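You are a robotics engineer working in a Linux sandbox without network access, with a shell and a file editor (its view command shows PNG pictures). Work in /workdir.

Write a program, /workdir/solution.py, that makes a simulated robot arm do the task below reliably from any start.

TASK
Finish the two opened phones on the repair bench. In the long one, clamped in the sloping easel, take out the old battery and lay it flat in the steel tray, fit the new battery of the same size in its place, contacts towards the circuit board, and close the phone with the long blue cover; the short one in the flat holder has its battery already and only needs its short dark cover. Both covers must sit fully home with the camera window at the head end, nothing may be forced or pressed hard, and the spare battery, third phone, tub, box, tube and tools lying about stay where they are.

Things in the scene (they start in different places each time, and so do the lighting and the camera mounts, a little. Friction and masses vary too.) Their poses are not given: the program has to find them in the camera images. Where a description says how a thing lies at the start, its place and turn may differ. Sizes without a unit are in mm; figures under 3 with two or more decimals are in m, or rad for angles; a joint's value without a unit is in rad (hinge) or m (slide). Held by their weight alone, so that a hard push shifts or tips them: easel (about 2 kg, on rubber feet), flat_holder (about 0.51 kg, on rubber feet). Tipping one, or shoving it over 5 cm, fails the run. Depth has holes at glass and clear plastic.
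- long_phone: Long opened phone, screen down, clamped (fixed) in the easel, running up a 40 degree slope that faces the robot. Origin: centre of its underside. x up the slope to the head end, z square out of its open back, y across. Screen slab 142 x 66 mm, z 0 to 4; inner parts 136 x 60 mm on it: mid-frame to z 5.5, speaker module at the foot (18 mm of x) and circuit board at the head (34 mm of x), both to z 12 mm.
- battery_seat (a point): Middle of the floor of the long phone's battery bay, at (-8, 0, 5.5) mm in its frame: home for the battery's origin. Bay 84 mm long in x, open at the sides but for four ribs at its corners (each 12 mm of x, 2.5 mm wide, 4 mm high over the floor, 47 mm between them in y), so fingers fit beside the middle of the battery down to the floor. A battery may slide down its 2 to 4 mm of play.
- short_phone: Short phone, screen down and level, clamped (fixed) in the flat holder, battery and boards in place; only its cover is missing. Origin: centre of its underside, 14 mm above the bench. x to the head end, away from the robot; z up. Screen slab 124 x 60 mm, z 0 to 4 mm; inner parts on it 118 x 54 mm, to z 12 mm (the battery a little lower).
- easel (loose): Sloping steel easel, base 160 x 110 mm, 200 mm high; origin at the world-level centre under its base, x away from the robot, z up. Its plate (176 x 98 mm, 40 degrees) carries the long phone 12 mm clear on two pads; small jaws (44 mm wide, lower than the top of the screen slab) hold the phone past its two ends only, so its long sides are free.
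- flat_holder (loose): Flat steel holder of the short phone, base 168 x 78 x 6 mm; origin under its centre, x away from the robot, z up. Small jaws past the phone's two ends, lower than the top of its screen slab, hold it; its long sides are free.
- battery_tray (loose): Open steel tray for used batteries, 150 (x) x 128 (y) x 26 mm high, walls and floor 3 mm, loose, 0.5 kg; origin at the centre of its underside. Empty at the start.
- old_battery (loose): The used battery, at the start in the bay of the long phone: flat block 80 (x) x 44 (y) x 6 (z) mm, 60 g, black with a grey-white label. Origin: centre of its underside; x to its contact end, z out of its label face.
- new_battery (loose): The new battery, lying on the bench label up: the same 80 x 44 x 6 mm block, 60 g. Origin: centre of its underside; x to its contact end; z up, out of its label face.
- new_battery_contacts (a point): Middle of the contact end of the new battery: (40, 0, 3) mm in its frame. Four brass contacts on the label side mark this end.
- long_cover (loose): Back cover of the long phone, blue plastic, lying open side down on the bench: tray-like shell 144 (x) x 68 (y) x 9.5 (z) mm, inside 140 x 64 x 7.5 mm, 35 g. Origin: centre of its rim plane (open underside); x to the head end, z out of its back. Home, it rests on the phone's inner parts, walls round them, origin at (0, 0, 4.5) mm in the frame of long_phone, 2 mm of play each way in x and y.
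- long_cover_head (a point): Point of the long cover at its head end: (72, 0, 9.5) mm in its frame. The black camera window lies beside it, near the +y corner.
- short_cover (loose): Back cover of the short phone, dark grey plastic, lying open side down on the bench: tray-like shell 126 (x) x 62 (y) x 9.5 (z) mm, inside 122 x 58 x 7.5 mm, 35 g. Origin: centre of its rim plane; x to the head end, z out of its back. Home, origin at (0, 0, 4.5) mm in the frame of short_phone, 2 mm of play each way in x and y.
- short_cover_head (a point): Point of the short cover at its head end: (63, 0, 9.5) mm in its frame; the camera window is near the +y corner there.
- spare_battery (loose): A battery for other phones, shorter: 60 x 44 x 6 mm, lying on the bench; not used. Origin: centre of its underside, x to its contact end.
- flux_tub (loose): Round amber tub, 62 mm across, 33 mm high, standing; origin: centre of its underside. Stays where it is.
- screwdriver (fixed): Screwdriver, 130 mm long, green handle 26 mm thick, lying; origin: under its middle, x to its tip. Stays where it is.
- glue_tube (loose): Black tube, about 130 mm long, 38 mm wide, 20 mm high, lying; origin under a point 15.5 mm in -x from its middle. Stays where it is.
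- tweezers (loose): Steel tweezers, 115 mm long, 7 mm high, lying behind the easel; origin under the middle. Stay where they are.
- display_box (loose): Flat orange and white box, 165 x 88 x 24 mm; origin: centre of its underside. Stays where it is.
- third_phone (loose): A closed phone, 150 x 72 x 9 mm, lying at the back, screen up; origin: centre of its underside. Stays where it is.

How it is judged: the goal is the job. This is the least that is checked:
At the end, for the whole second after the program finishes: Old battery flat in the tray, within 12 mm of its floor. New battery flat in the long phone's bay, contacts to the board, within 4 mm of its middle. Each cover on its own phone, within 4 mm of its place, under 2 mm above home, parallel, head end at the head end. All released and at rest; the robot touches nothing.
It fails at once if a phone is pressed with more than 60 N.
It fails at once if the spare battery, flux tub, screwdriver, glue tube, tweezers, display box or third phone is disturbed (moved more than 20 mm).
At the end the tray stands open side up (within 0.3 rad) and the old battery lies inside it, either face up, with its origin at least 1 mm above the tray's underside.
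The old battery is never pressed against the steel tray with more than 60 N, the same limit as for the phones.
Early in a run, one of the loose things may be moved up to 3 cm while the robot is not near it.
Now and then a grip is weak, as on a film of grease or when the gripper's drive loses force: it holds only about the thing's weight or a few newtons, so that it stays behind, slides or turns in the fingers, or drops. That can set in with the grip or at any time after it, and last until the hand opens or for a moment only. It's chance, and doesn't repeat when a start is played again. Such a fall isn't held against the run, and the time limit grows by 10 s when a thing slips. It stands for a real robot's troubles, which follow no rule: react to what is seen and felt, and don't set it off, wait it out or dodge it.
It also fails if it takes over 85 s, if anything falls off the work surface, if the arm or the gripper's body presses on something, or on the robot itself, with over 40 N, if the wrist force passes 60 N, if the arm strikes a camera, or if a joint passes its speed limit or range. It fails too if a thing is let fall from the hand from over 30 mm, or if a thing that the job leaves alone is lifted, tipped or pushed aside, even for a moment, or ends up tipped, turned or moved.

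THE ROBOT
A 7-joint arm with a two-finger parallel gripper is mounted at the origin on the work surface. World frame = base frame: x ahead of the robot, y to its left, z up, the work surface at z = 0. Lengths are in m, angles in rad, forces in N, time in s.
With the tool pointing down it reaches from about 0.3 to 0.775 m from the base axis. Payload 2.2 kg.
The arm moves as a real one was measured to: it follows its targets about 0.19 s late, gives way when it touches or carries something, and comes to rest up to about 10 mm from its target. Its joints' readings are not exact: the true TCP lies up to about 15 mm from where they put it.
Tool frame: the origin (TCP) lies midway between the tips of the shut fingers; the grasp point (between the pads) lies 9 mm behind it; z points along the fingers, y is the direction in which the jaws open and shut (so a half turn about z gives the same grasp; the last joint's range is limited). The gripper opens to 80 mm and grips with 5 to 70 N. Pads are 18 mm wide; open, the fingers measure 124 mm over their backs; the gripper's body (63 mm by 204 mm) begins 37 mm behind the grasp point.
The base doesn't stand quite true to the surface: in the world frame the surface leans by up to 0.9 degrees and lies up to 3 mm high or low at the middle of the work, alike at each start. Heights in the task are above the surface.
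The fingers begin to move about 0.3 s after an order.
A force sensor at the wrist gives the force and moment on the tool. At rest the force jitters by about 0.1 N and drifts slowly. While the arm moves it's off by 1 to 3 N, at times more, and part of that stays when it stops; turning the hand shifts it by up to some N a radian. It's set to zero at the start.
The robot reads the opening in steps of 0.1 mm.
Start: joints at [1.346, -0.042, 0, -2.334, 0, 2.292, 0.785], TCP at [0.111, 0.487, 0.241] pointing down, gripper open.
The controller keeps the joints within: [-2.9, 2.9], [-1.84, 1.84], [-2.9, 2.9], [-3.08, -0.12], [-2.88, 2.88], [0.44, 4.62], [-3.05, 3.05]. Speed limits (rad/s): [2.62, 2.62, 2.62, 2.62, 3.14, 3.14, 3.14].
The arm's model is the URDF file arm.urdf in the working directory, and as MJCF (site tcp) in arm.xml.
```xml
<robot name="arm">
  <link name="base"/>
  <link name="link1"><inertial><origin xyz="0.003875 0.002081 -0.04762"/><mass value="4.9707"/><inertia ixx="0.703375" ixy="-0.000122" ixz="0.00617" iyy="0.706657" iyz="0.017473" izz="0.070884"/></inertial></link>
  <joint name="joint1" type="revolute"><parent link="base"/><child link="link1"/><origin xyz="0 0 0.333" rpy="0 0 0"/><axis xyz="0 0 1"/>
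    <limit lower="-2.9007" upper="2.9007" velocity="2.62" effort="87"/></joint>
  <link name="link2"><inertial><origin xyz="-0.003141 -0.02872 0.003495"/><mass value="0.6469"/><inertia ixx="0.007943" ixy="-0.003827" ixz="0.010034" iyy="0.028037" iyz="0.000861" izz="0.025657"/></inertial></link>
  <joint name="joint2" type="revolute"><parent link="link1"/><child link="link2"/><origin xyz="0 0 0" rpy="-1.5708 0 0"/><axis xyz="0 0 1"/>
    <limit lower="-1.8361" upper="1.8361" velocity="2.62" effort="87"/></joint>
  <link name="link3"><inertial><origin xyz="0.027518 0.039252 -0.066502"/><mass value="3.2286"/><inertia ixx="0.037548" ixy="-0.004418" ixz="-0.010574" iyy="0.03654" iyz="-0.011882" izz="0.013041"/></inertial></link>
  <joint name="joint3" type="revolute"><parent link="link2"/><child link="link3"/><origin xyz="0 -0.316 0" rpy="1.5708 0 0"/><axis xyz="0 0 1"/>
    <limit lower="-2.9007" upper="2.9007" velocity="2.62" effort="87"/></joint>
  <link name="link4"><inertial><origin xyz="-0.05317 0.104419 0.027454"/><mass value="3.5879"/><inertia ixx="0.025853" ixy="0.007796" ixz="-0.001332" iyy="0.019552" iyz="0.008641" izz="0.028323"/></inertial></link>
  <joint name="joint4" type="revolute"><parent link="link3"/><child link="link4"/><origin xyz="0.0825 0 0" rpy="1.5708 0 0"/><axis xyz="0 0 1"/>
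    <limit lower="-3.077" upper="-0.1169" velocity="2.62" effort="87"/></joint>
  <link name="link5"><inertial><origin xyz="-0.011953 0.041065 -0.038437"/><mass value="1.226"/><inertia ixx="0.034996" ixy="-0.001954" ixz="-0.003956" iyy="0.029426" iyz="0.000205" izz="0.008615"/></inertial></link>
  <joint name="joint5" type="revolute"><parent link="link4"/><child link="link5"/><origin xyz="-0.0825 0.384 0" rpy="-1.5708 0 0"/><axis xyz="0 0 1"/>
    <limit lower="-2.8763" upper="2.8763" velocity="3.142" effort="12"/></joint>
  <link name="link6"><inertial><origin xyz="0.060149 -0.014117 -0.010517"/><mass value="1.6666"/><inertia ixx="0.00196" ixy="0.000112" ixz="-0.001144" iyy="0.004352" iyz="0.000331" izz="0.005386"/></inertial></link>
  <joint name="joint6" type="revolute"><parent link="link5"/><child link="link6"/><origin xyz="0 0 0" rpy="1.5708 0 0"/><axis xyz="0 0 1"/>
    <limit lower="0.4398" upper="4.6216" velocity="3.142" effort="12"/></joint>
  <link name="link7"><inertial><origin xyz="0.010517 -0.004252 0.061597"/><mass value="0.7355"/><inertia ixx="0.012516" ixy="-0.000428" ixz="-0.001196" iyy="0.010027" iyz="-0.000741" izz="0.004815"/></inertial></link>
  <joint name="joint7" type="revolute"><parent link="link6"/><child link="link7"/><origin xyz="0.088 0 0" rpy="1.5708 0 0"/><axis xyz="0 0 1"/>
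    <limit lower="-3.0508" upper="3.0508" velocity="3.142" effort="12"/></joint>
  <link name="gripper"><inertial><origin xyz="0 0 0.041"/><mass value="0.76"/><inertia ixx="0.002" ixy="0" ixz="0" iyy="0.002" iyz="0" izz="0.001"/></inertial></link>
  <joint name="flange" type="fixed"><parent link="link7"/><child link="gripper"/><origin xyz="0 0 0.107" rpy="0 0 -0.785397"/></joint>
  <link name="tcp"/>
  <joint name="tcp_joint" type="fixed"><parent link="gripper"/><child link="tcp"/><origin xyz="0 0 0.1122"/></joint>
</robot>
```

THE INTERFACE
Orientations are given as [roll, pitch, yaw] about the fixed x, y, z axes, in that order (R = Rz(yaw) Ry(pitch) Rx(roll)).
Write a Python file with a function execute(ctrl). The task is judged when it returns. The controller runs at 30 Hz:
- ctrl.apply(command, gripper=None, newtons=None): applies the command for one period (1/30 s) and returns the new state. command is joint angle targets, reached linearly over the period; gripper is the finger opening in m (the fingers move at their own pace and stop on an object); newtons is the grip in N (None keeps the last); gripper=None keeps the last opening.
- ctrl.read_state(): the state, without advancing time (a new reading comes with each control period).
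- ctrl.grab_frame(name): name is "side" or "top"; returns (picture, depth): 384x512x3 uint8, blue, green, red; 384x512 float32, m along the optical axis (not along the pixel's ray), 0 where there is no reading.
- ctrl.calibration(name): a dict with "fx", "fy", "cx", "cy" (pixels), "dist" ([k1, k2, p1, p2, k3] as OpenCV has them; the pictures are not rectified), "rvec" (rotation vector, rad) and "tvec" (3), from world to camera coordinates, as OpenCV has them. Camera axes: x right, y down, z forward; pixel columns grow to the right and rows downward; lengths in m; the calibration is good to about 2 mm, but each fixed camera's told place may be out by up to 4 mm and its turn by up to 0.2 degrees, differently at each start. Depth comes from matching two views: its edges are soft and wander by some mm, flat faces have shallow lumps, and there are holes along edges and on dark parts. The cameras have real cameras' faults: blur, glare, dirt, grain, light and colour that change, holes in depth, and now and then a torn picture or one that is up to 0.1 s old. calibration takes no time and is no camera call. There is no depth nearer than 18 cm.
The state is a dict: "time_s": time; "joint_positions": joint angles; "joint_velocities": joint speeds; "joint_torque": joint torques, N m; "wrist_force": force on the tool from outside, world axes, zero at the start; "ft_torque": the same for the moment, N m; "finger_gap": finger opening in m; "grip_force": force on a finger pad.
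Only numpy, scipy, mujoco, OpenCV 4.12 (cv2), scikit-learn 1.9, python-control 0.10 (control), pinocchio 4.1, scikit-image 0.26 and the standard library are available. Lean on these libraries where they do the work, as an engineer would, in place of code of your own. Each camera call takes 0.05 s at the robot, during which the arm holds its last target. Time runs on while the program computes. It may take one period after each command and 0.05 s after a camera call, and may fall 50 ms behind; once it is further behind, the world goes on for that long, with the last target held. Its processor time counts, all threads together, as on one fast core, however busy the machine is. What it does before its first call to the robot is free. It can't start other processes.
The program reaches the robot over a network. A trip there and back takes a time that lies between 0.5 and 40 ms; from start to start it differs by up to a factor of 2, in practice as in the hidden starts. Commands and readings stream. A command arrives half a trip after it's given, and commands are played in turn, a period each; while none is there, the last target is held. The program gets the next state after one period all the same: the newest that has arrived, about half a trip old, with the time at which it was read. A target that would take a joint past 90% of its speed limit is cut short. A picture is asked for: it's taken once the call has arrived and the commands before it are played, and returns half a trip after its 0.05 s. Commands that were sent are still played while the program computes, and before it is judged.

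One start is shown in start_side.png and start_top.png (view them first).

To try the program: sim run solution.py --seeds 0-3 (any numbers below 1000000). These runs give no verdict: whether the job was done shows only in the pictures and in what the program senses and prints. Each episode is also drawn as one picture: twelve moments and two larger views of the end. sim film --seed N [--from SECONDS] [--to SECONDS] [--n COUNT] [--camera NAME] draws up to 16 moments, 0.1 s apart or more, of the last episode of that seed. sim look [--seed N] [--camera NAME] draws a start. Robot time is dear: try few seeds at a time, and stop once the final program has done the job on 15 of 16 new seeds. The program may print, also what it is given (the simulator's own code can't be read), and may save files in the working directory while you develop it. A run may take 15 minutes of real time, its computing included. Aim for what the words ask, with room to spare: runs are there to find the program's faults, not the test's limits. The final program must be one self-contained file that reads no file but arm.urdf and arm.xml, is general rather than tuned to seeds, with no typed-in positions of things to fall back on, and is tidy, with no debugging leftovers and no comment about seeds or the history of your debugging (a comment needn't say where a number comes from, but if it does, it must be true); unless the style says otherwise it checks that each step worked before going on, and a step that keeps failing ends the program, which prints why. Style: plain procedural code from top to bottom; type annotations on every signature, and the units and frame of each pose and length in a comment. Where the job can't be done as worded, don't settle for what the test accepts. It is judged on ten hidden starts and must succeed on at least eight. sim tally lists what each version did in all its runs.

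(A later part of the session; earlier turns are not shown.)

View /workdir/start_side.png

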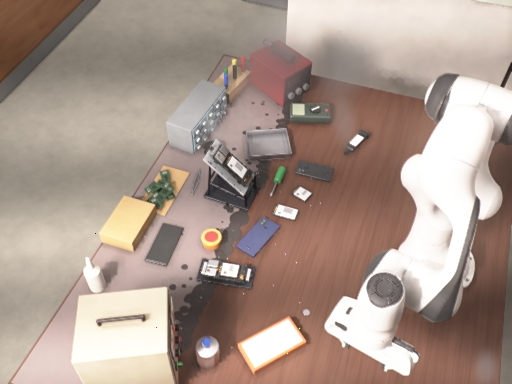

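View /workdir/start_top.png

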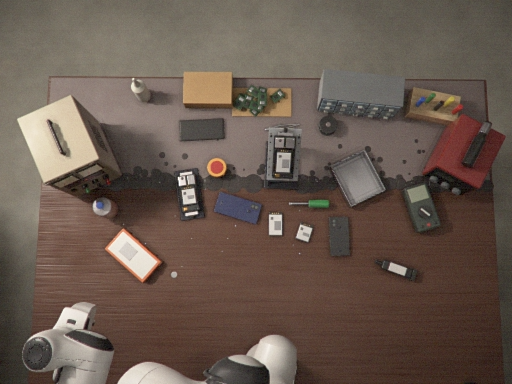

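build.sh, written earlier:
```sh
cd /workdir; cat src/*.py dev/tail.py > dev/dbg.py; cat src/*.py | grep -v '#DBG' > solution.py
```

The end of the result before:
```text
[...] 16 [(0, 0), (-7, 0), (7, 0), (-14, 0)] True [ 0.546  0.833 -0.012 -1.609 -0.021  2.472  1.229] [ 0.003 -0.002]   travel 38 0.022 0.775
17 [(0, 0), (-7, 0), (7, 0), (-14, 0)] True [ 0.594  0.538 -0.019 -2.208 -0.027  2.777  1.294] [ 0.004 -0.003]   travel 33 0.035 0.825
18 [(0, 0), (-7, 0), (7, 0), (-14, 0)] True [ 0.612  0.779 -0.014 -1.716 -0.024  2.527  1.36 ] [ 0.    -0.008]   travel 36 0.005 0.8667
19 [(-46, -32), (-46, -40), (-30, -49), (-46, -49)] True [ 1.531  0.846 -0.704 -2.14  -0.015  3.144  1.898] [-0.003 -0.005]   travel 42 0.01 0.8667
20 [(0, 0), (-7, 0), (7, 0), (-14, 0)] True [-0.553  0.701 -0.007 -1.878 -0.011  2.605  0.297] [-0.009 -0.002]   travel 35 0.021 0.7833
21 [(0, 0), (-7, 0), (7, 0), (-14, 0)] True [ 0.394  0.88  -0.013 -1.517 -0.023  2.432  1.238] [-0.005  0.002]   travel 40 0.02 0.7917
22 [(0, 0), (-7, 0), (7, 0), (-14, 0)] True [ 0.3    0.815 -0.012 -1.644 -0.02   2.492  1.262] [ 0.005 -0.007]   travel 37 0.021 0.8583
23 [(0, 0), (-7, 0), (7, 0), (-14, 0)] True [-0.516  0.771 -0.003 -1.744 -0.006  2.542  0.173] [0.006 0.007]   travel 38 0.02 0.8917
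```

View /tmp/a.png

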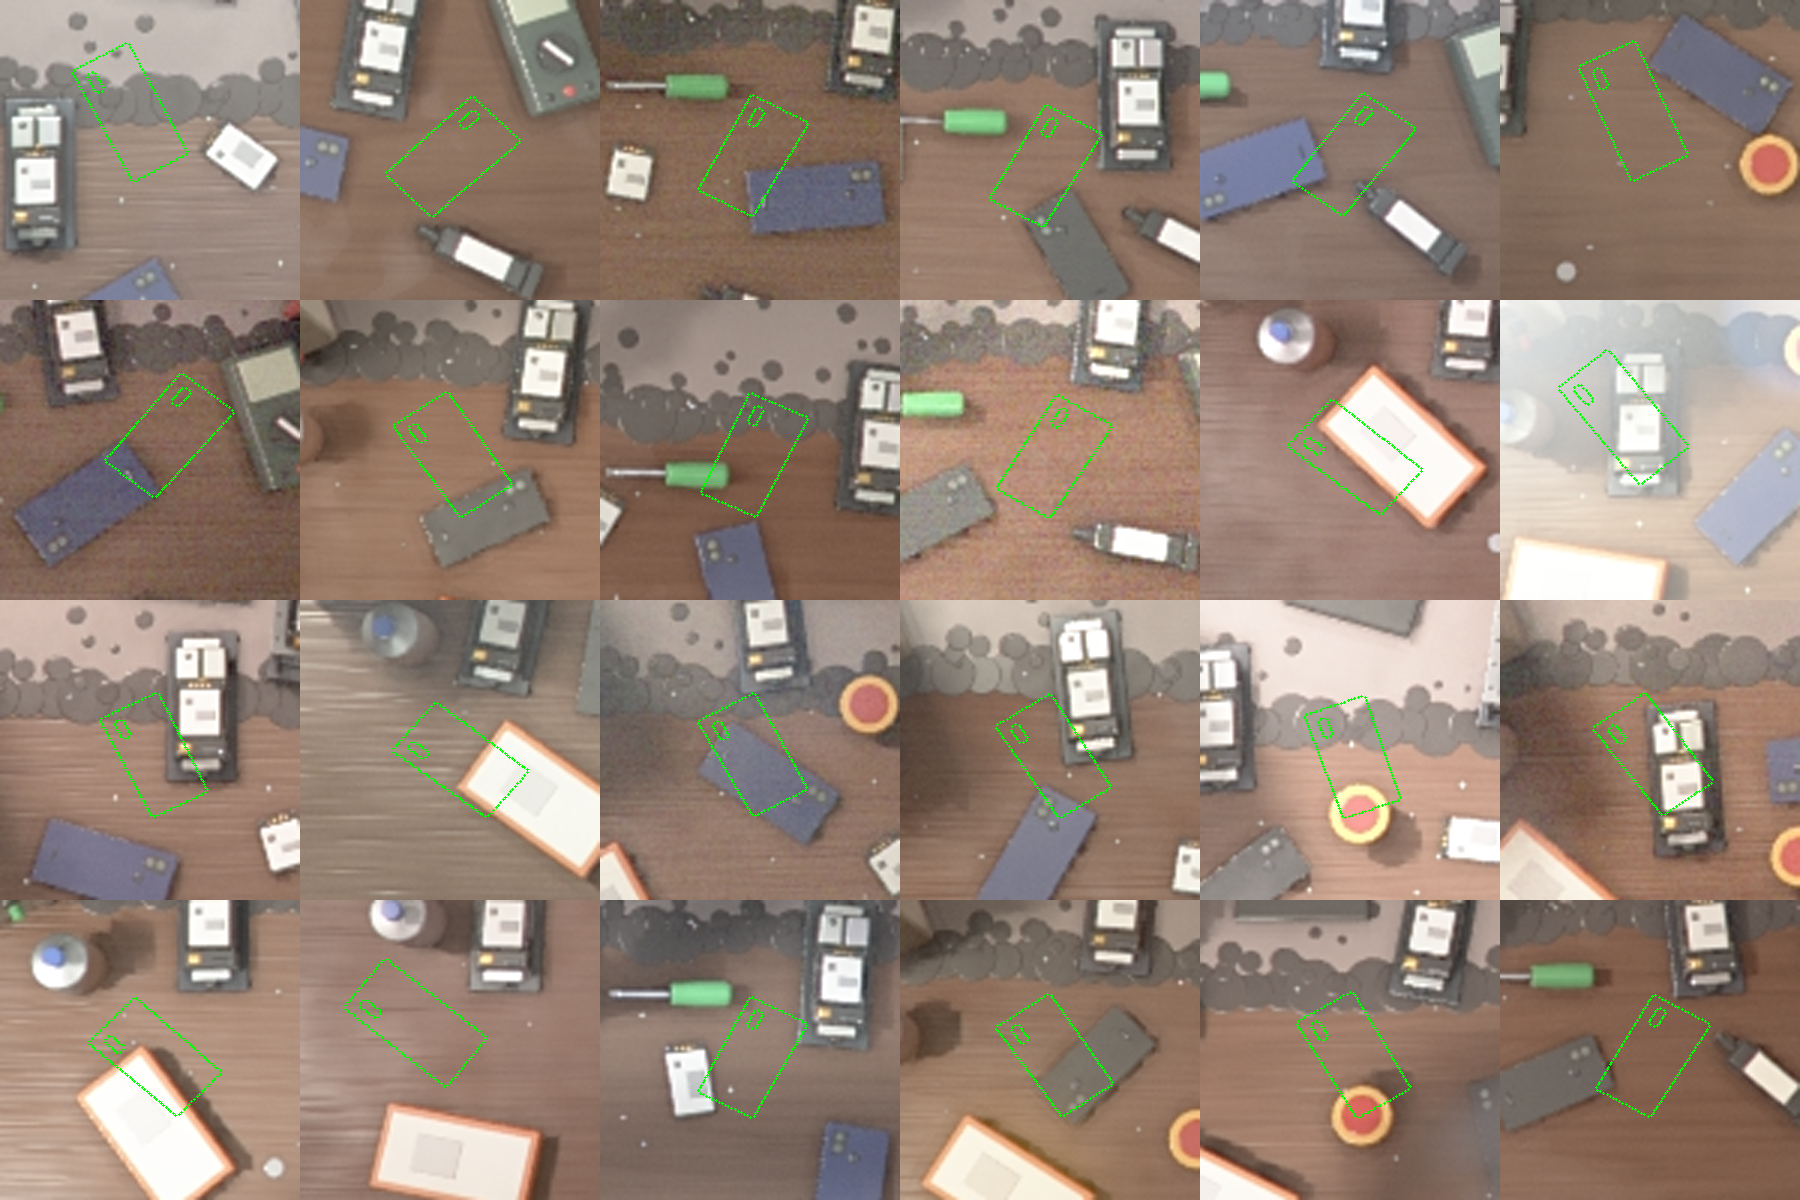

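```bash
cd /workdir; python - <<'E'
import sys; sys.path.insert(0,'dev'); from ed import *
f='src/f_plan.py'
cut(f,"    colours = cv2.blur(scene.backdrop","    options = []",'''    colours = cv2.blur(scene.backdrop, (3, 3)) + 8
    redness = np.log(colours[..., 2] / colours[..., 0])
    grey, wood = np.percentile(redness[120:300, 130:400], (8, 75))
    wooden = np.clip((redness - grey) / (0.6 * (wood - grey)), 0, 1).astype(np.float32)
''')
sub(f,"plain = np.minimum(sample(unlike, project(top, transform(hand, face)[None])[0]), 0.4).mean()","plain = sample(wooden, project(top, transform(hand, face)[None])[0]).mean()")
sub(f,"- 3 * plain","- plain"); sub(f,"against a plain backdrop","against the wood")
sub(f,"""    tight = obstacles(scene)
    wide = np.maximum(grown(tight, 0.018) + 0.012, 0.02)
    ends = (arm.setpoints[0], goal)
""","""    heights = obstacles(scene)
    wide = np.maximum(grown(heights, 0.018) + 0.012, 0.02)
    ends = (arm.setpoints[0], goal)
    at_ends = np.array([transform(kinematics(arm, joints)[0], carried_points(arm)) for joints in ends])
    tight = heights if headroom(grown(heights, 0.003), at_ends) > 0 else grown(heights, -0.009)
""")
E
cd dev; python t10.py | sed -n 14,15p; cd ..; sh dev/build.sh; sim run dev/dbg.py --seeds 3-4 | grep -v travel
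```

```text
13 [(7, 0)] True [ 0.674  0.782 -0.015 -1.711 -0.025  2.524  1.627] [-0.008 -0.007]   travel 41 0.009 0.85
14 [(0, 0), (-7, 0), (7, 0), (-14, 0)] True [ 0.363  0.911 -0.013 -1.456 -0.023  2.402  1.01 ] [-0.005  0.001]   travel 44 0.02 0.925
seed 3: ran (53.29 s, 1.98 s of it while the program computed)
  peaks (forces smoothed over 0.04 s; joint_speed as a share of its limit): {'wrist_N': 9.85, 'joint_speed': 0.67}
  printed:
      touch old battery 0.0005207429852036203 [ 0.  0. -0. -0. -0. -0.] 5.0333
      grip 0.043428999999999995 39.99988317489624 [ 0.2 -0.2 -0.2] [-0.0001 -0.0001  0.0007 -0.0001 -0.      0.0008] 5.6333
      inspect 1.0 [-1.5  0.1 -0.  -0.3  3.1  0.1] 6.5417
         then 1.0 [-1.5  0.2 -0.  -0.   0.   0. ]
      lay 0.0014264408270642512 9.0083
    11.8 s: the old battery is in its place
      touch new battery 0.0005524336219420448 [-0.003  0.     0.     0.     0.     0.   ] 14.25
      grip 0.043428999999999995 39.99833285808563 [-0.2  0.3 -0.3] [ 0.0002 -0.0004  0.0007 -0.0004 -0.0015 -0.0003] 14.8833
      way out [1.46957616e-18 2.40000000e-02 0.00000000e+00]
      inspect 1.0 [-1.1  0.   0.1 -0.7 -5.6  0.4] 17.6
         then 0.98 [-1.2 -0.   0.  -0.  -0.   0.1]
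      wall 0 [-0.5  3.   1.7] [-3.1  2.9  1.9] [ 2.  -0.2 -0.1] 19.5
      wall 1 [-0.5  1.   1.7] [-0.8 -1.1  1.6] [-0.3  2.1 -0.1] 20.4667
      level False [-0.5  0.5  2.5  5.4 -6.6 -0.4] [ 0.1 -0.1  0.3]
      down True [-0.2  1.1 -0.4  0.  -0.5 -0.1] [-1.9  0.1  8.5] 22.1
      on phone new battery 1.0 [ -1.9   1.3  -0.3  -5.4 -23.4   2.5]
    24.7 s: the new battery is in its place
      touch long cover 0.0009682557919790618 [0. 0. 0. 0. 0. 0.] 27.125
      grip 0.067541 39.999981969594955 [-0.  -0.6 -0.1] [-0.     -0.0001  0.001  -0.0004  0.0008  0.0021] 27.725
      inspect 0.84 [  1.9  -0.1  -0.4   0.5 -20.6  -3.9] 30.1417
         then 0.8 [ 2.2 -0.3  0.   0.  -0.  -1.3]
      wall 0 [-1.4  3.   4.3] [-4.  3.  5.] [ 2.2 -0.1 -0.4] 32.1083
      wall 1 [-1.4 -1.1  4.3] [-2.1 -3.7  3.7] [-0.1  2.1 -0.1] 33.275
      level False [-1.3 -1.8  3.1 -8.3  4.6  0.6] [ 0.4 -0.1 -0.1]
      down True [-1.2 -1.1 -0.2 -0.1  0.6  0.4] [-1.1 -0.1  6.2] 34.6417
      on phone long cover 0.8 [-2.3 -1.2 -1.4 -7.  23.9 -5.8]
    37.3 s: the long cover is in its place
      touch short cover -0.0002279546328157897 [ 0.007  0.     0.     0.     0.    -0.   ] 39.6583
      grip 0.061649999999999996 40.000634640455246 [-0.3 -0.   0.2] [-0.0001  0.      0.0004 -0.0002  0.0002 -0.0003] 40.2917
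      inspect 0.73 [ 1.3 -0.9  0.2 -0.1 -2.2  0.2] 42.475
         then 0.73 [ 1.2 -1.   0.  -0.  -0.   0.2]
      wall 0 [-0.5  3.   4.3] [-3.1  2.9  4.4] [ 2.  -0.2 -0. ] 45.7667
      wall 1 [-0.5 -1.7  4.3] [-0.4 -4.3  3.9] [0.  2.4 0.2] 47.0
      level False [-0.9 -1.3  3.4 -7.8  4.4  0.1] [ 0.1 -0.1 -0.5]
      down True [ 0.6 -2.4  0.1 -2.5 -2.8 -0. ] [-0.5  0.4  6. ] 48.8333
      on phone short cover 0.74 [ -0.2  -1.9  -0.2  -4.  -32.6 -19.5]
    51.8 s: the short cover is in its place
    log 00.37184
seed 4: stopped at 84.53 s: the program stopped with an error, or used up its computing time (84.53 s, 2.87 s of it while the program computed)
  peaks (forces smoothed over 0.04 s; joint_speed as a share of its limit): {'wrist_N': 11.38, 'joint_speed': 0.68}
  printed:
    Traceback (most recent call last):
      File "/workdir/dev/dbg.py", line 1472, in execute
        try: _execute(r)
             ~~~~~~~~^^^
      File "/workdir/dev/dbg.py", line 1448, in execute
        bring_home(arm, scene, part, PARTS[index + 1:index + 2])
        ~~~~~~~~~~^^^^^^^^^^^^^^^^^^^^^^^^^^^^^^^^^^^^^^^^^^^^^^
      File "/workdir/dev/dbg.py", line 1416, in bring_home
        take_to_phone(arm, scene)
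        ~~~~~~~~~~~~~^^^^^^^^^^^^
      File "/workdir/dev/dbg.py", line 1331, in take_to_phone
        servo(arm, joints)
        ~~~~~^^^^^^^^^^^^^
      File "/workdir/dev/dbg.py", line 627, in servo
        arm.state = arm.ctrl.apply(past[1] + 0.7 * behind + np.linalg.solve(spring, torque), arm.opening, GRIP)
                    ~~~~~~~~~~~~~~^^^^^^^^^^^^^^^^^^^^^^^^^^^^^^^^^^^^^^^^^^^^^^^^^^^^^^^^^^^^^^^^^^^^^^^^^^^^^
      File "/workdir/dev/dbg.py", line 1468, in apply
        if r['time_s']>84.5+EXTRA: raise KeyError('late')
                                   ^^^^^^^^^^^^^^^^^^^^^^
    KeyError: 'late'
      touch old battery -0.00048110069541175296 [ 0.  0.  0.  0. -0. -0.] 5.1833
      grip 0.043428999999999995 39.99017536640167 [ 0.2 -0.3 -0.3] [ 0.0005 -0.0005  0.0005  0.0012 -0.0018 -0.002 ] 5.7833
      inspect 1.0 [ -2.4   1.5   0.2   0.  -12.7   1.1] 6.75
         then 0.98 [-2.7  1.6  0.   0.  -0.   0.3]
      lay 0.00010360605862228451 9.7833
    12.7 s: the old battery is in its place
      slide [0.025 0.    0.   ] 0.00045586175311419373 15.0833
      slid [-0.59029058  0.1846049   3.16176166] 15.9833
    the new battery had to be slid clear of its neighbours
    16.4833
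      on phone new battery 0.35 [ 1.1  2.7 -0.7  0.1 -4.7 -7.6]
      on phone new battery 0.45 [-32.3   2.7  -2.2   1.7  -6.9  44.9]
      touch new battery 0.000531299541504207 [ 0.  0.  0. -0. -0.  0.] 21.2
      grip 0.043428999999999995 39.998998045921326 [-0.1  0.  -0. ] [-0.0001  0.      0.0004  0.0004 -0.0003  0.0007] 21.8333
    the new battery slipped out of the fingers
    22.3333
      on phone new battery 0.39 [ 1.5  1.  -0.2 -0.4  1.8 -3.1]
      on phone new battery 0.39 [-31.2   1.5  -0.4   2.5  -0.6  14.9]
      on phone new battery 0.39 [ 1.5  1.  -0.2 -0.5  1.6 -3.2]
      on phone new battery 0.38 [-31.3   1.5  -0.5   3.3  -1.4  10.7]
      touch new battery 0.00027836942034849846 [ 0.  0.  0. -0.  0. -0.] 27.8833
      grip 0.043428999999999995 39.98500481148001 [-0.  -0.1  0.1] [-0.     -0.0001  0.0003  0.0005 -0.0004 -0.0002] 28.5167
      inspect 1.0 [ 1.5 -0.9  0.  -0.2 -0.1  0.7] 31.6167
         then 1.0 [ 1.5 -0.8  0.  -0.  -0.   0.2]
      wall 0 [-1.4  3.   1.7] [-4.   3.1  1.9] [ 2.1  0.  -0.2] 33.5833
      wall 1 [-1.4  1.2  1.7] [-1.5 -0.9  1.2] [-0.1  2.2 -0.2] 34.55
      level False [-1.4  0.5  2.8  5.4 -6.4  1.4] [ 0.2 -0.1  0.1]
      down True [-1.1  1.1 -0.5  0.1 -0.1 -0.4] [-0.7 -0.8  7.5] 36.2833
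      on phone new battery 0.95 [ -2.    1.3  -0.2  -4.7 -22.    0.4]
    39.1 s: the new battery is in its place
      touch long cover 0.00032915577689849457 [ 0.  0.  0.  0.  0. -0.] 42.625
      grip 0.067678 39.999951124191284 [0.  0.1 0.1] [ 0.0001 -0.0001  0.0004  0.0003 -0.0012  0.003 ] 43.225
    the long cover slipped out of the fingers
    43.725
      on phone long cover 0.48 [ -0.7   0.   -1.5   0.4 -31.8   2.2]
      on phone long cover 0.65 [ -7.6  -0.6  -6.6  84.5   3.1 -18. ]
      on phone long cover 0.48 [ -0.8  -0.2  -1.7  -0.4 -32.6   3.4]
      on phone long cover 0.59 [ -7.9  -0.9  -6.9  85.7  -2.7 -14.2]
      touch long cover 0.00017642824127329384 [-0.  0.  0. -0. -0. -0.] 50.575
      grip 0.067678 39.99996341764927 [-0.1  0.1 -0.3] [ 0.0001 -0.      0.0004  0.0002 -0.0012  0.0031] 51.175
      inspect 0.59 [  2.3  -1.   -0.4   0.3  39.4 -13.5] 55.1417
         then 0.61 [ 2.4 -1.4 -0.   0.   0.  -4.6]
      wall 0 [-0.7  3.   4.3] [-3.3  3.2  4.9] [ 2.2 -0.  -0. ] 57.075
      wall 1 [-0.7 -2.4  4.3] [-0.7 -5.   4.5] [-0.2  2.4 -0.2] 58.4083
      level False [-0.3 -2.7  2.5 -9.3  3.5 -1.5] [-0.5 -0.3  0.3]
      down True [-0.8 -2.5 -0.7  0.8  1.2 -1.3] [-0.9 -1.1  6.6] 59.9083
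      on phone long cover 0.83 [-2.6 -0.7 -1.7 -0.5 15.7 -7.9]
    62.7 s: the long cover is in its place
      touch short cover 7.256469555916991e-06 [ 0.021  0.     0.     0.     0.    -0.   ] 65.1833
      grip 0.061649999999999996 39.999844282865524 [0.1 0.1 0.1] [-0.0001 -0.0002  0.0004 -0.0001  0.0001 -0.002 ] 65.8167
    the short cover needs another grip than there was room for
    66.3167
      lay -0.0005046651144644608 68.25
      on phone short cover 0.31 [ 0.   4.2  0.5 -1.5  7.1 30.9]
      on phone short cover 0.45 [ -8.7   9.1   0.1 -12.7 -27.4 -42.8]
      touch short cover -1.86240846880251e-05 [-0.  0.  0. -0.  0.  0.] 73.5083
      grip 0.061649999999999996 40.00003561377525 [0.2 0.3 0.1] [ 0.     -0.0002  0.0002 -0.0007 -0.0001 -0.0013] 74.1417
    the short cover needs another grip than there was room for
    74.6417
      lay -0.00014900603368119957 77.475
      on phone short cover 0.36 [  0.9   8.1  -0.6  -2.4  -9.7 -28.4]
      on phone short cover 0.45 [ -8.5   8.9  -0.8 -27.1 -40.9 -53. ]
      touch short cover -0.0011511561984697816 [-0.046 -0.     0.005 -0.    -0.55   0.   ] 83.225
      grip 0.061376 40.007223424145195 [0.3 0.2 0.2] [ 0.0013  0.0003 -0.0006  0.0002 -0.0028  0.0009] 83.8583
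    log 00.33822
seed 3 drawn, picture: /workdir/pics/film_40_3.png
seed 4 drawn, picture: /workdir/pics/film_40_4.png
2 run
```

```bash
cd /workdir/dev; cat > lg.py <<'E'
from off import *
import mujoco
import matplotlib; matplotlib.use('Agg'); import matplotlib.pyplot as plt
class C:
    def read_state(s): return {'joint_positions':np.zeros(7),'wrist_force':np.zeros(3)}
arm=S.open_arm(C(),mujoco.MjModel.from_xml_path('/workdir/arm.xml'))
def load(k):
    log,V,F=pickle.load(open(f'/workdir/data/run_{k}.pkl','rb'))
    V={i:S.View(S.Camera(**c),*[x.astype(np.float32) for x in r]) for i,(c,*r) in V.items()}
    return [l for l in log if l[0]=='a'],[(t,n,[V[i] for i in w],*x) for t,n,w,*x in F]
def plot(log,spans):
    f,ax=plt.subplots(3,len(spans),figsize=(20,12),squeeze=False)
    for j,(a,b) in enumerate(spans):
        L=[l for l in log if a<=l[1]['time_s']<=b]; t=[l[1]['time_s'] for l in L]; P=[S.kinematics(arm,l[1]['joint_positions'])[0] for l in L]
        e=np.array([S.twist_between(P[-1],p) for p in P]); ax[0,j].plot(t,e[:,:3]*1e3,'.-'); ax[0,j].set_ylim(-4,14); ax[1,j].plot(t,e[:,3:]*1e3); ax[2,j].plot(t,np.array([l[1]['wrist_force'] for l in L])@P[-1][:3,:3])
    [a.grid() for a in ax.ravel()]; plt.tight_layout(); plt.savefig('/tmp/b.png',dpi=85)
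def fits(F,names):
    pics=[]
    for t,n,vs,E,g,sp,(T,I,f) in F:
        if n in names:
            p=np.hstack([draw(v,[(E,T)],T[:3,3],34,4) for v in vs*2][:2]); cv2.putText(p,f'{t:.1f} {n[:7]} {f:.2f}',(4,16),0,.5,(0,255,255)); pics.append(p)
    pics+=[pics[0]*0]*(-len(pics)%3); cv2.imwrite('/tmp/a.png',np.vstack([np.hstack(pics[i:i+3]) for i in range(0,len(pics),3)]))
E
python -c "
from lg import *
log,F=load('00.37184'); plot(log,[(18,22.5),(30.7,35.1),(44.3,49.3)]); fits(F,('inspect_grip','seen_on_phone'))"
```

View /tmp/a.png

View /tmp/b.png

View /workdir/pics/film_40_3.png

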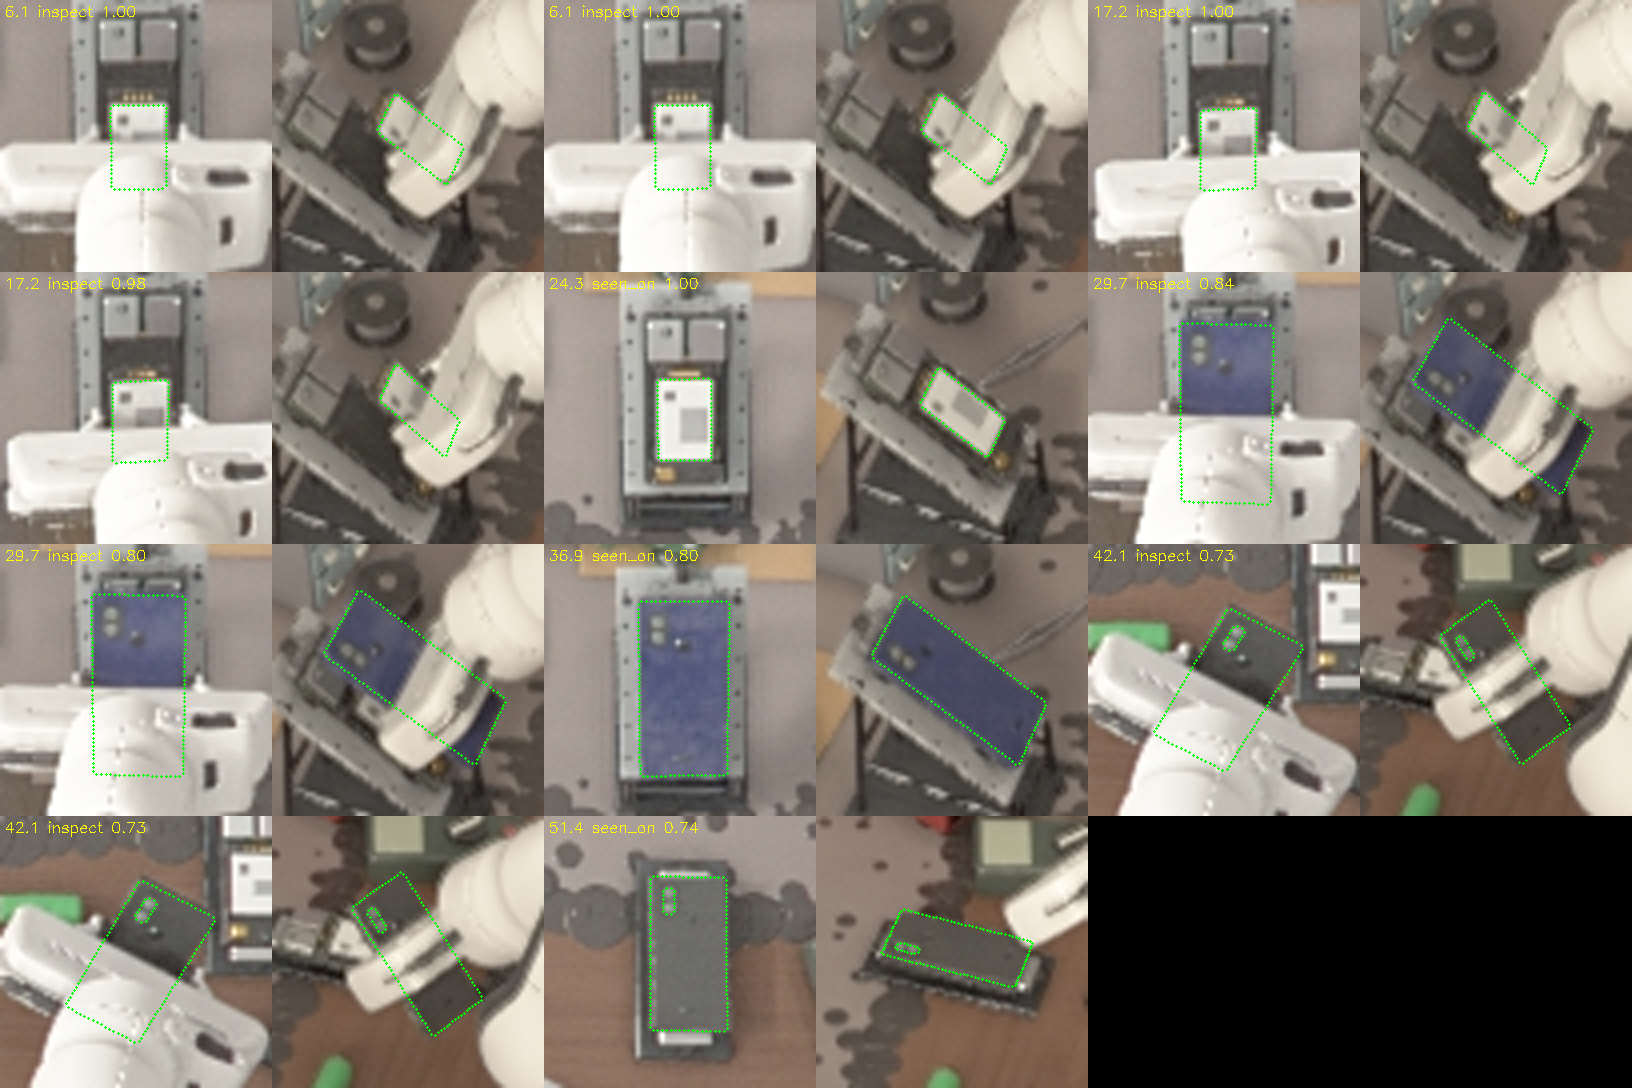

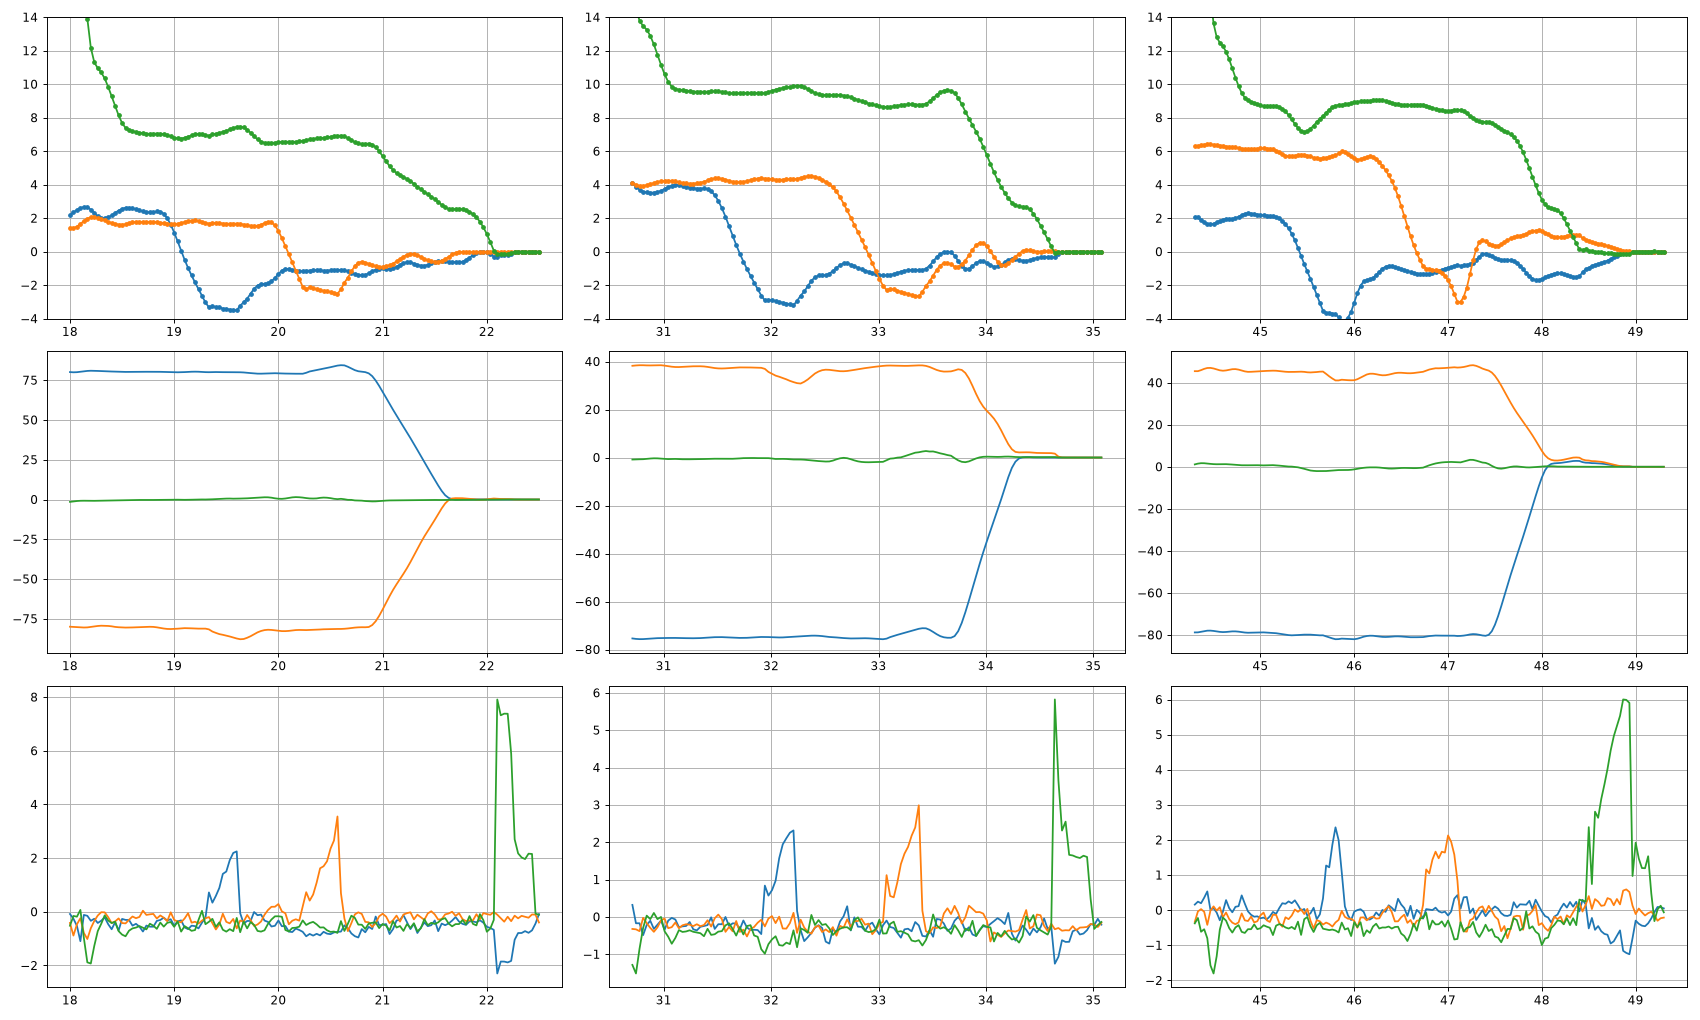

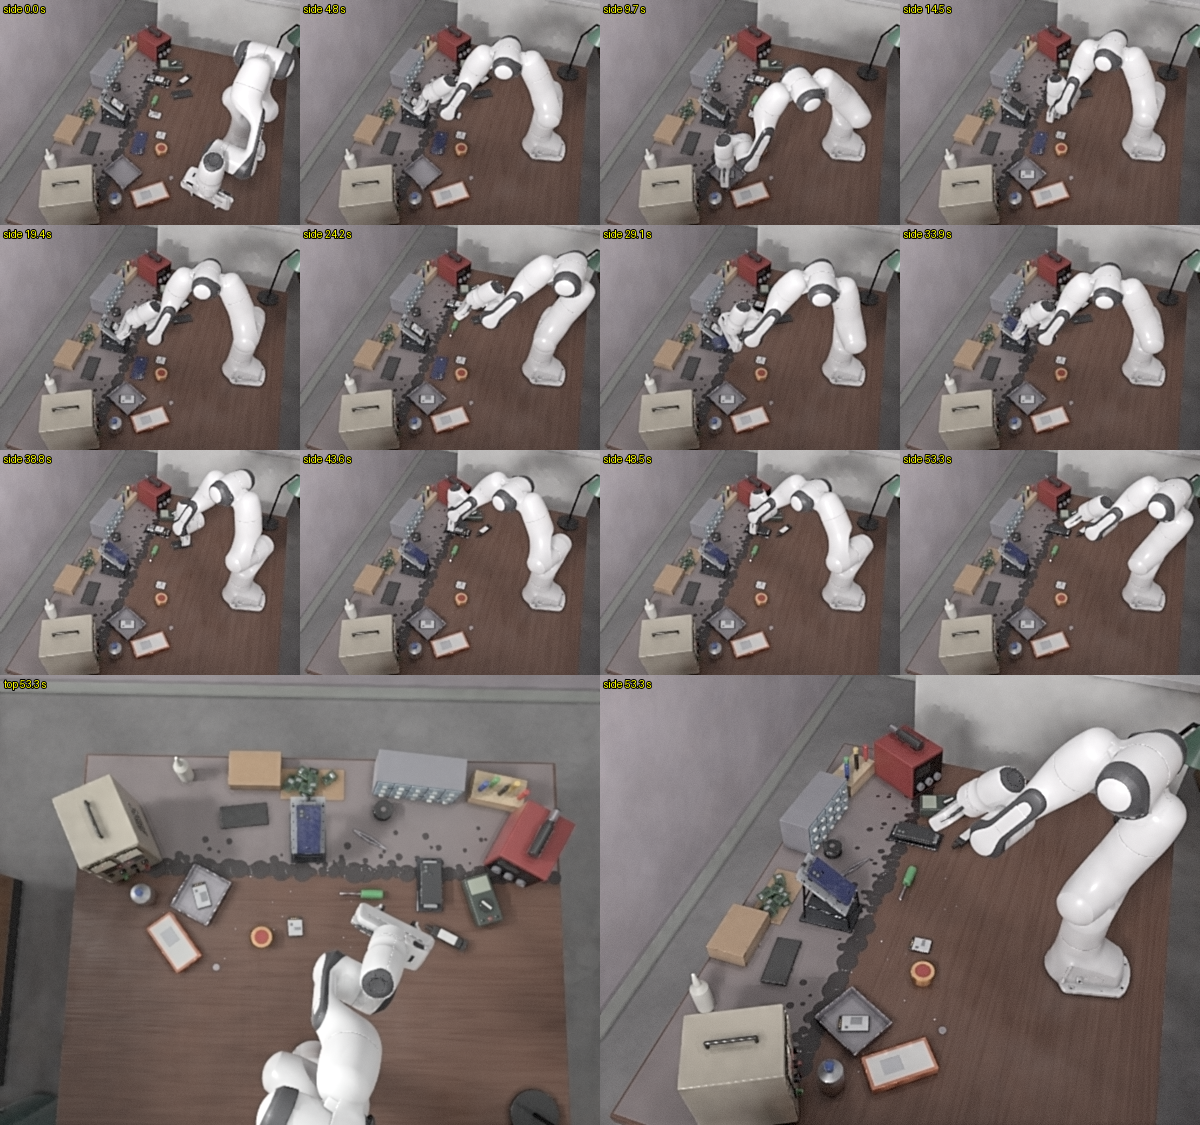

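```bash
cd /workdir; python - <<'E'
import sys; sys.path.insert(0,'dev'); from ed import *
cut('src/c_vision.py',"def window_contrast","def find_screwdriver",'''def window_contrast(views: list[View], shape: Shape, pose: Array) -> float:
    """How much the pictures vary where a cover at pose has its camera window, beside where its back is plain."""
    length, width, height = shape.size
    window = box_points((length / 2 - 34, length / 2 - 7), (width / 2 - 22, width / 2 - 8), (height, height), 2)
    back = box_points((8 - length / 2, length / 2 - 45), (8 - width / 2, width / 2 - 8), (height, height), 3)
    variation = np.full(2, 0.5)
    for view in views:
        patches = [project(view.camera, transform(pose, points)[None]) for points in (window, back)]
        seen = [in_sight(view, *patch)[0] for patch in patches]
        if seen[0].mean() > 0.9 and seen[1].mean() > 0.5:
            for i, points in enumerate((window, back)):
                colours = sample(view.image, patches[i][0])[0][seen[i]]
                shading = np.c_[points[seen[i], :2], np.ones(len(colours))]
                variation[i] += (colours - shading @ np.linalg.lstsq(shading, colours, rcond=None)[0]).std(0).max()
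    return float(variation[0] / variation[1])


''')
sub('src/e_scene.py','''            contrast = window_contrast(views, shape, pose)
            pose = pose if contrast > 1 else pose @ turn(z=np.pi)
            found *= max(contrast, 1 / contrast) > 1.7
''','''            pose = max(pose, pose @ turn(z=np.pi), key=lambda way: window_contrast(views, shape, way))
            pose, _, found = fit_edges(views, shape.edges, pose, ON_BENCH / 2)
            found *= window_contrast(views, shape, pose) > WINDOW_SEEN
''')
sub('src/e_scene.py',"NO_OBSTACLE = -1.0\n","NO_OBSTACLE = -1.0\nWINDOW_SEEN = 1.5   # window contrast above which a thing is taken for a cover\n")
sub('src/z_main.py',"pose) > 1.7)","pose) > WINDOW_SEEN)")
f='src/g_hand.py'
sub(f,"WALL_TOUCH = 2.0     # the same sideways, well under what slides the flat holder (N)","WALL_TOUCH = 1.1     # the same sideways, under what slides the flat holder (N)")
sub(f,"GIVE = 0.0006  ","GIVE = 0.0002  ")
sub(f,"@ up > WALL_TOUCH:","@ up > TOUCH / 2:")
sub(f,"        corner[axis] = corner_now(arm, home)[axis] + part.play","        wait(arm, 3 * PERIOD)\n        corner[axis] = corner_now(arm, home)[axis] + part.play")
sub(f,"[0.002, 0.002, HELD, HELD, HELD, 0.008]","[0.002, 0.0006, HELD, HELD, HELD, 0.007]")
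sub(f,"[0.012, 0.002, 0.001, 0.005, 0.06, 0.015]","[0.01, 0.0015, 0.001, 0.005, 0.06, 0.015]")
sub(f,"[4]) < 0.04:","[4]) < 0.06:")
sub(f,'''    if makeshift:
        raise Setback(f"the {part.name} needs another grip than there was room for")
''','''    return not makeshift
''')
sub(f,'''def pick(arm: Arm, scene: Scene, part: Part) -> None:
    """Grip a part where it lies and lift it clear."""''','''def pick(arm: Arm, scene: Scene, part: Part) -> bool:
    """Grip a part where it lies and lift it clear; False if there was no room for a grip that suits its home."""''')
sub(f,"        return slide_free(arm, scene, part)\n","        slide_free(arm, scene, part)\n        raise Setback(f\"the {part.name} had to be slid clear of its neighbours\")\n")
sub(f,"    draw_back(arm, up)\n    raise Setback(f\"the {part.name} had to be slid clear of its neighbours\")\n","    draw_back(arm, up)\n")
sub(f,"    let_go(arm, scene, up)\n\n\ndef inspect","    let_go(arm, scene, place)\n\n\ndef inspect")
sub(f,"return let_go(arm, scene, up)","return let_go(arm, scene, home)")
sub(f,'''def let_go(arm: Arm, scene: Scene, up: Array) -> None:
    """Open the fingers, note where the part was left, and draw back along up (unit vector, bench frame)."""''','''def let_go(arm: Arm, scene: Scene, place: Array) -> None:
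    """Open the fingers, note that the part was left at the pose place, and draw back."""''')
sub(f,"(part.shape, hand_pose(arm) @ arm.held)","(part.shape, place)")
sub(f,'''do not open")
    draw_back(arm, up)''','''do not open")
    draw_back(arm, place[:3, 2])''')
sub('src/d_arm.py','''        force = contact_force(arm)
''','''        force = contact_force(arm)
''')
sub('src/d_arm.py',"    return arm.forces[0] - arm.force_zero","    return np.mean(arm.forces[:2], 0) - arm.force_zero")
sub('src/d_arm.py',"+ arm.forces[:2]\n","+ arm.forces[:3]\n")
sub('src/d_arm.py',"(LAG + 1) * PERIOD","(LAG + 2) * PERIOD")
sub('src/f_plan.py','''            if headroom(roomy, transform(place, part_points(part))) > 0 and all(
                    clear_grip(arm, part, place, options, roomy) is not None for options in ([inverse(arm.held)], grips)):
''','''            needs = ((place, [inverse(arm.held)]), (place, grips), (shift(-0.05 * x, -0.05 * y) @ place, grips))
            if headroom(roomy, transform(place, part_points(part))) > 0 and all(
                    clear_grip(arm, part, pose, options, roomy) is not None for pose, options in needs):
''')
cut('src/z_main.py',"def bring_home","def execute",'''def attempt(arm: Arm, scene: Scene, part: Part, following: tuple[Part, ...]) -> None:
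    """Try once to move a part to its place and see it there; Setback if that goes wrong."""
    if not pick(arm, scene, part):
        lay_down(arm, scene, free_place(arm, scene))
        if not pick(arm, scene, part):
            raise Setback(f"there is no room for the grip that the {part.name} needs")
    if part is OLD_BATTERY:
        take_to_tray(arm, scene)
    else:
        take_to_phone(arm, scene)
    stand_back(arm, scene, in_view_for(scene, (part, *following)))
    if not is_home(scene, part):
        raise Setback(f"the {part.name} is not seen in its place")


def bring_home(arm: Arm, scene: Scene, part: Part, following: tuple[Part, ...]) -> None:
    """Move one part to its place, trying again after a setback; the following parts are kept in view."""
    for _ in range(TRIES):
        try:
            return attempt(arm, scene, part, following)
        except Setback as setback:
            print(f"{arm.state['time_s']:.1f} s: {setback}")
        if arm.part is not None:
            with suppress(Setback):
                lay_down(arm, scene, free_place(arm, scene))
        if arm.part is not None:
            raise Failure(f"the {part.name} could not be laid down again")
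        stand_back(arm, scene, in_view_for(scene, (part, *following)))
        # Pictures can show that a battery is home; a cover must be felt to go home.
        if part.shape is BATTERY and is_home(scene, part):
            return
        renew(arm, scene, part)
    raise Failure(f"the {part.name} is still not in its place after {TRIES} tries")


''')
E
cd dev; cat > t17.py <<'E'
from t9 import *
m0=S.match; w0=S.window_contrast; f0=S.fit_edges; msg=[]
def m(v,h,sh,al): r=m0(v,h,sh,al); msg.append(f'm{r[1]:.2f}'); return r
def w(*a): r=w0(*a); msg.append(f'w{r:.1f}'); return r
def f(*a): r=f0(*a); msg.append(f'f{r[2]:.2f}'); return r
for k,d in enumerate(recs()):
    arm,sc=start(d); print(k,'true w',[[round(w0(vs,sc.things[n][0],sc.things[n][1]@S.turn(z=a)),1) for vs,a in((sc.views,0),(sc.views[:1],0),(sc.views,np.pi))] for n in('long cover','short cover')],'bare',[round(w0(sc.views,p.shape,S.home_of(sc,p)),1) for p in S.PARTS[2:]],end=' ')
    S.match=m;S.window_contrast=w;S.fit_edges=f
    for sh,al,n in [(sh,S.unclaimed(sc,''),'') for sh in(S.BATTERY,S.BATTERY_BACK,S.LONG_COVER,S.SHORT_COVER)]+[(sh,S.footprint(sc.things['tray'][1],(-50,50),(-40,40)),'tray') for sh in(S.BATTERY,S.BATTERY_BACK)]:
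        msg.clear(); r=S.search(sc,sh,al)
        if r is not None: print('\n    FALSE',sh.name,n,r[:2,3],*msg,end='')
    S.match=m0;S.window_contrast=w0;S.fit_edges=f0; print()
E
export OMP_NUM_THREADS=1 OPENBLAS_NUM_THREADS=1; python t17.py
```

```text
0 true w [[7.5, 6.5, 0.1], [7.2, 7.5, 0.2]] bare [0.4, 0.3] 
    FALSE battery lying label down  [0.315 0.592] m0.68 f0.49 m0.56 f0.58
1 true w [[7.9, 7.4, 0.1], [13.6, 11.7, 0.1]] bare [0.2, 0.3] 
2 true w [[3.3, 2.8, 0.3], [7.8, 5.3, 0.2]] bare [0.2, 0.2] 
3 true w [[4.1, 4.1, 0.1], [9.1, 8.1, 0.2]] bare [0.2, 0.3] 
4 true w [[5.0, 4.1, 0.2], [4.8, 4.5, 0.2]] bare [0.3, 0.3] 
5 true w [[6.1, 9.2, 0.3], [6.4, 13.7, 0.2]] bare [0.2, 0.3] 
6 true w [[3.9, 2.8, 0.4], [2.2, 3.3, 0.3]] bare [0.3, 0.3] 
7 true w [[5.4, 4.6, 0.2], [7.4, 5.5, 0.1]] bare [0.2, 0.2] 
8 true w [[5.5, 5.4, 0.2], [10.8, 7.7, 0.1]] bare [0.2, 0.3] 
9 true w [[4.1, 3.2, 0.3], [5.2, 3.6, 0.3]] bare [0.2, 0.3] 
10 true w [[2.8, 2.6, 0.2], [7.1, 5.5, 0.1]] bare [0.2, 0.3] 
11 true w [[6.3, 6.7, 0.1], [8.1, 8.5, 0.2]] bare [0.2, 0.2] 
12 true w [[3.9, 4.0, 0.2], [5.2, 4.2, 0.2]] bare [0.4, 0.3] 
13 true w [[5.1, 5.5, 0.2], [5.0, 4.1, 0.2]] bare [0.2, 0.4] 
14 true w [[4.9, 3.7, 0.3], [5.4, 3.5, 0.3]] bare [0.2, 0.4] 
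15 true w [[4.4, 3.7, 0.1], [6.7, 6.2, 0.2]] bare [0.2, 0.3] 
    FALSE battery  [ 0.55  -0.494] m0.78 f0.55
16 true w [[5.6, 5.4, 0.2], [10.6, 8.8, 0.1]] bare [0.2, 0.3] 
17 true w [[4.2, 3.7, 0.4], [5.8, 4.7, 0.3]] bare [0.2, 0.3] 
18 true w [[3.3, 3.0, 0.3], [5.7, 6.6, 0.2]] bare [0.2, 0.3] 
19 true w [[4.9, 4.8, 0.2], [4.4, 4.9, 0.1]] bare [0.3, 0.3] 
20 true w [[4.2, 3.5, 0.2], [4.4, 7.0, 0.1]] bare [0.2, 0.2] 
21 true w [[4.0, 1.9, 0.3], [6.6, 4.2, 0.2]] bare [0.3, 0.3] 
22 true w [[9.8, 9.0, 0.1], [3.9, 6.3, 0.1]] bare [0.2, 0.2] 
23 true w [[4.1, 4.3, 0.3], [4.7, 7.1, 0.3]] bare [0.1, 0.3]
```

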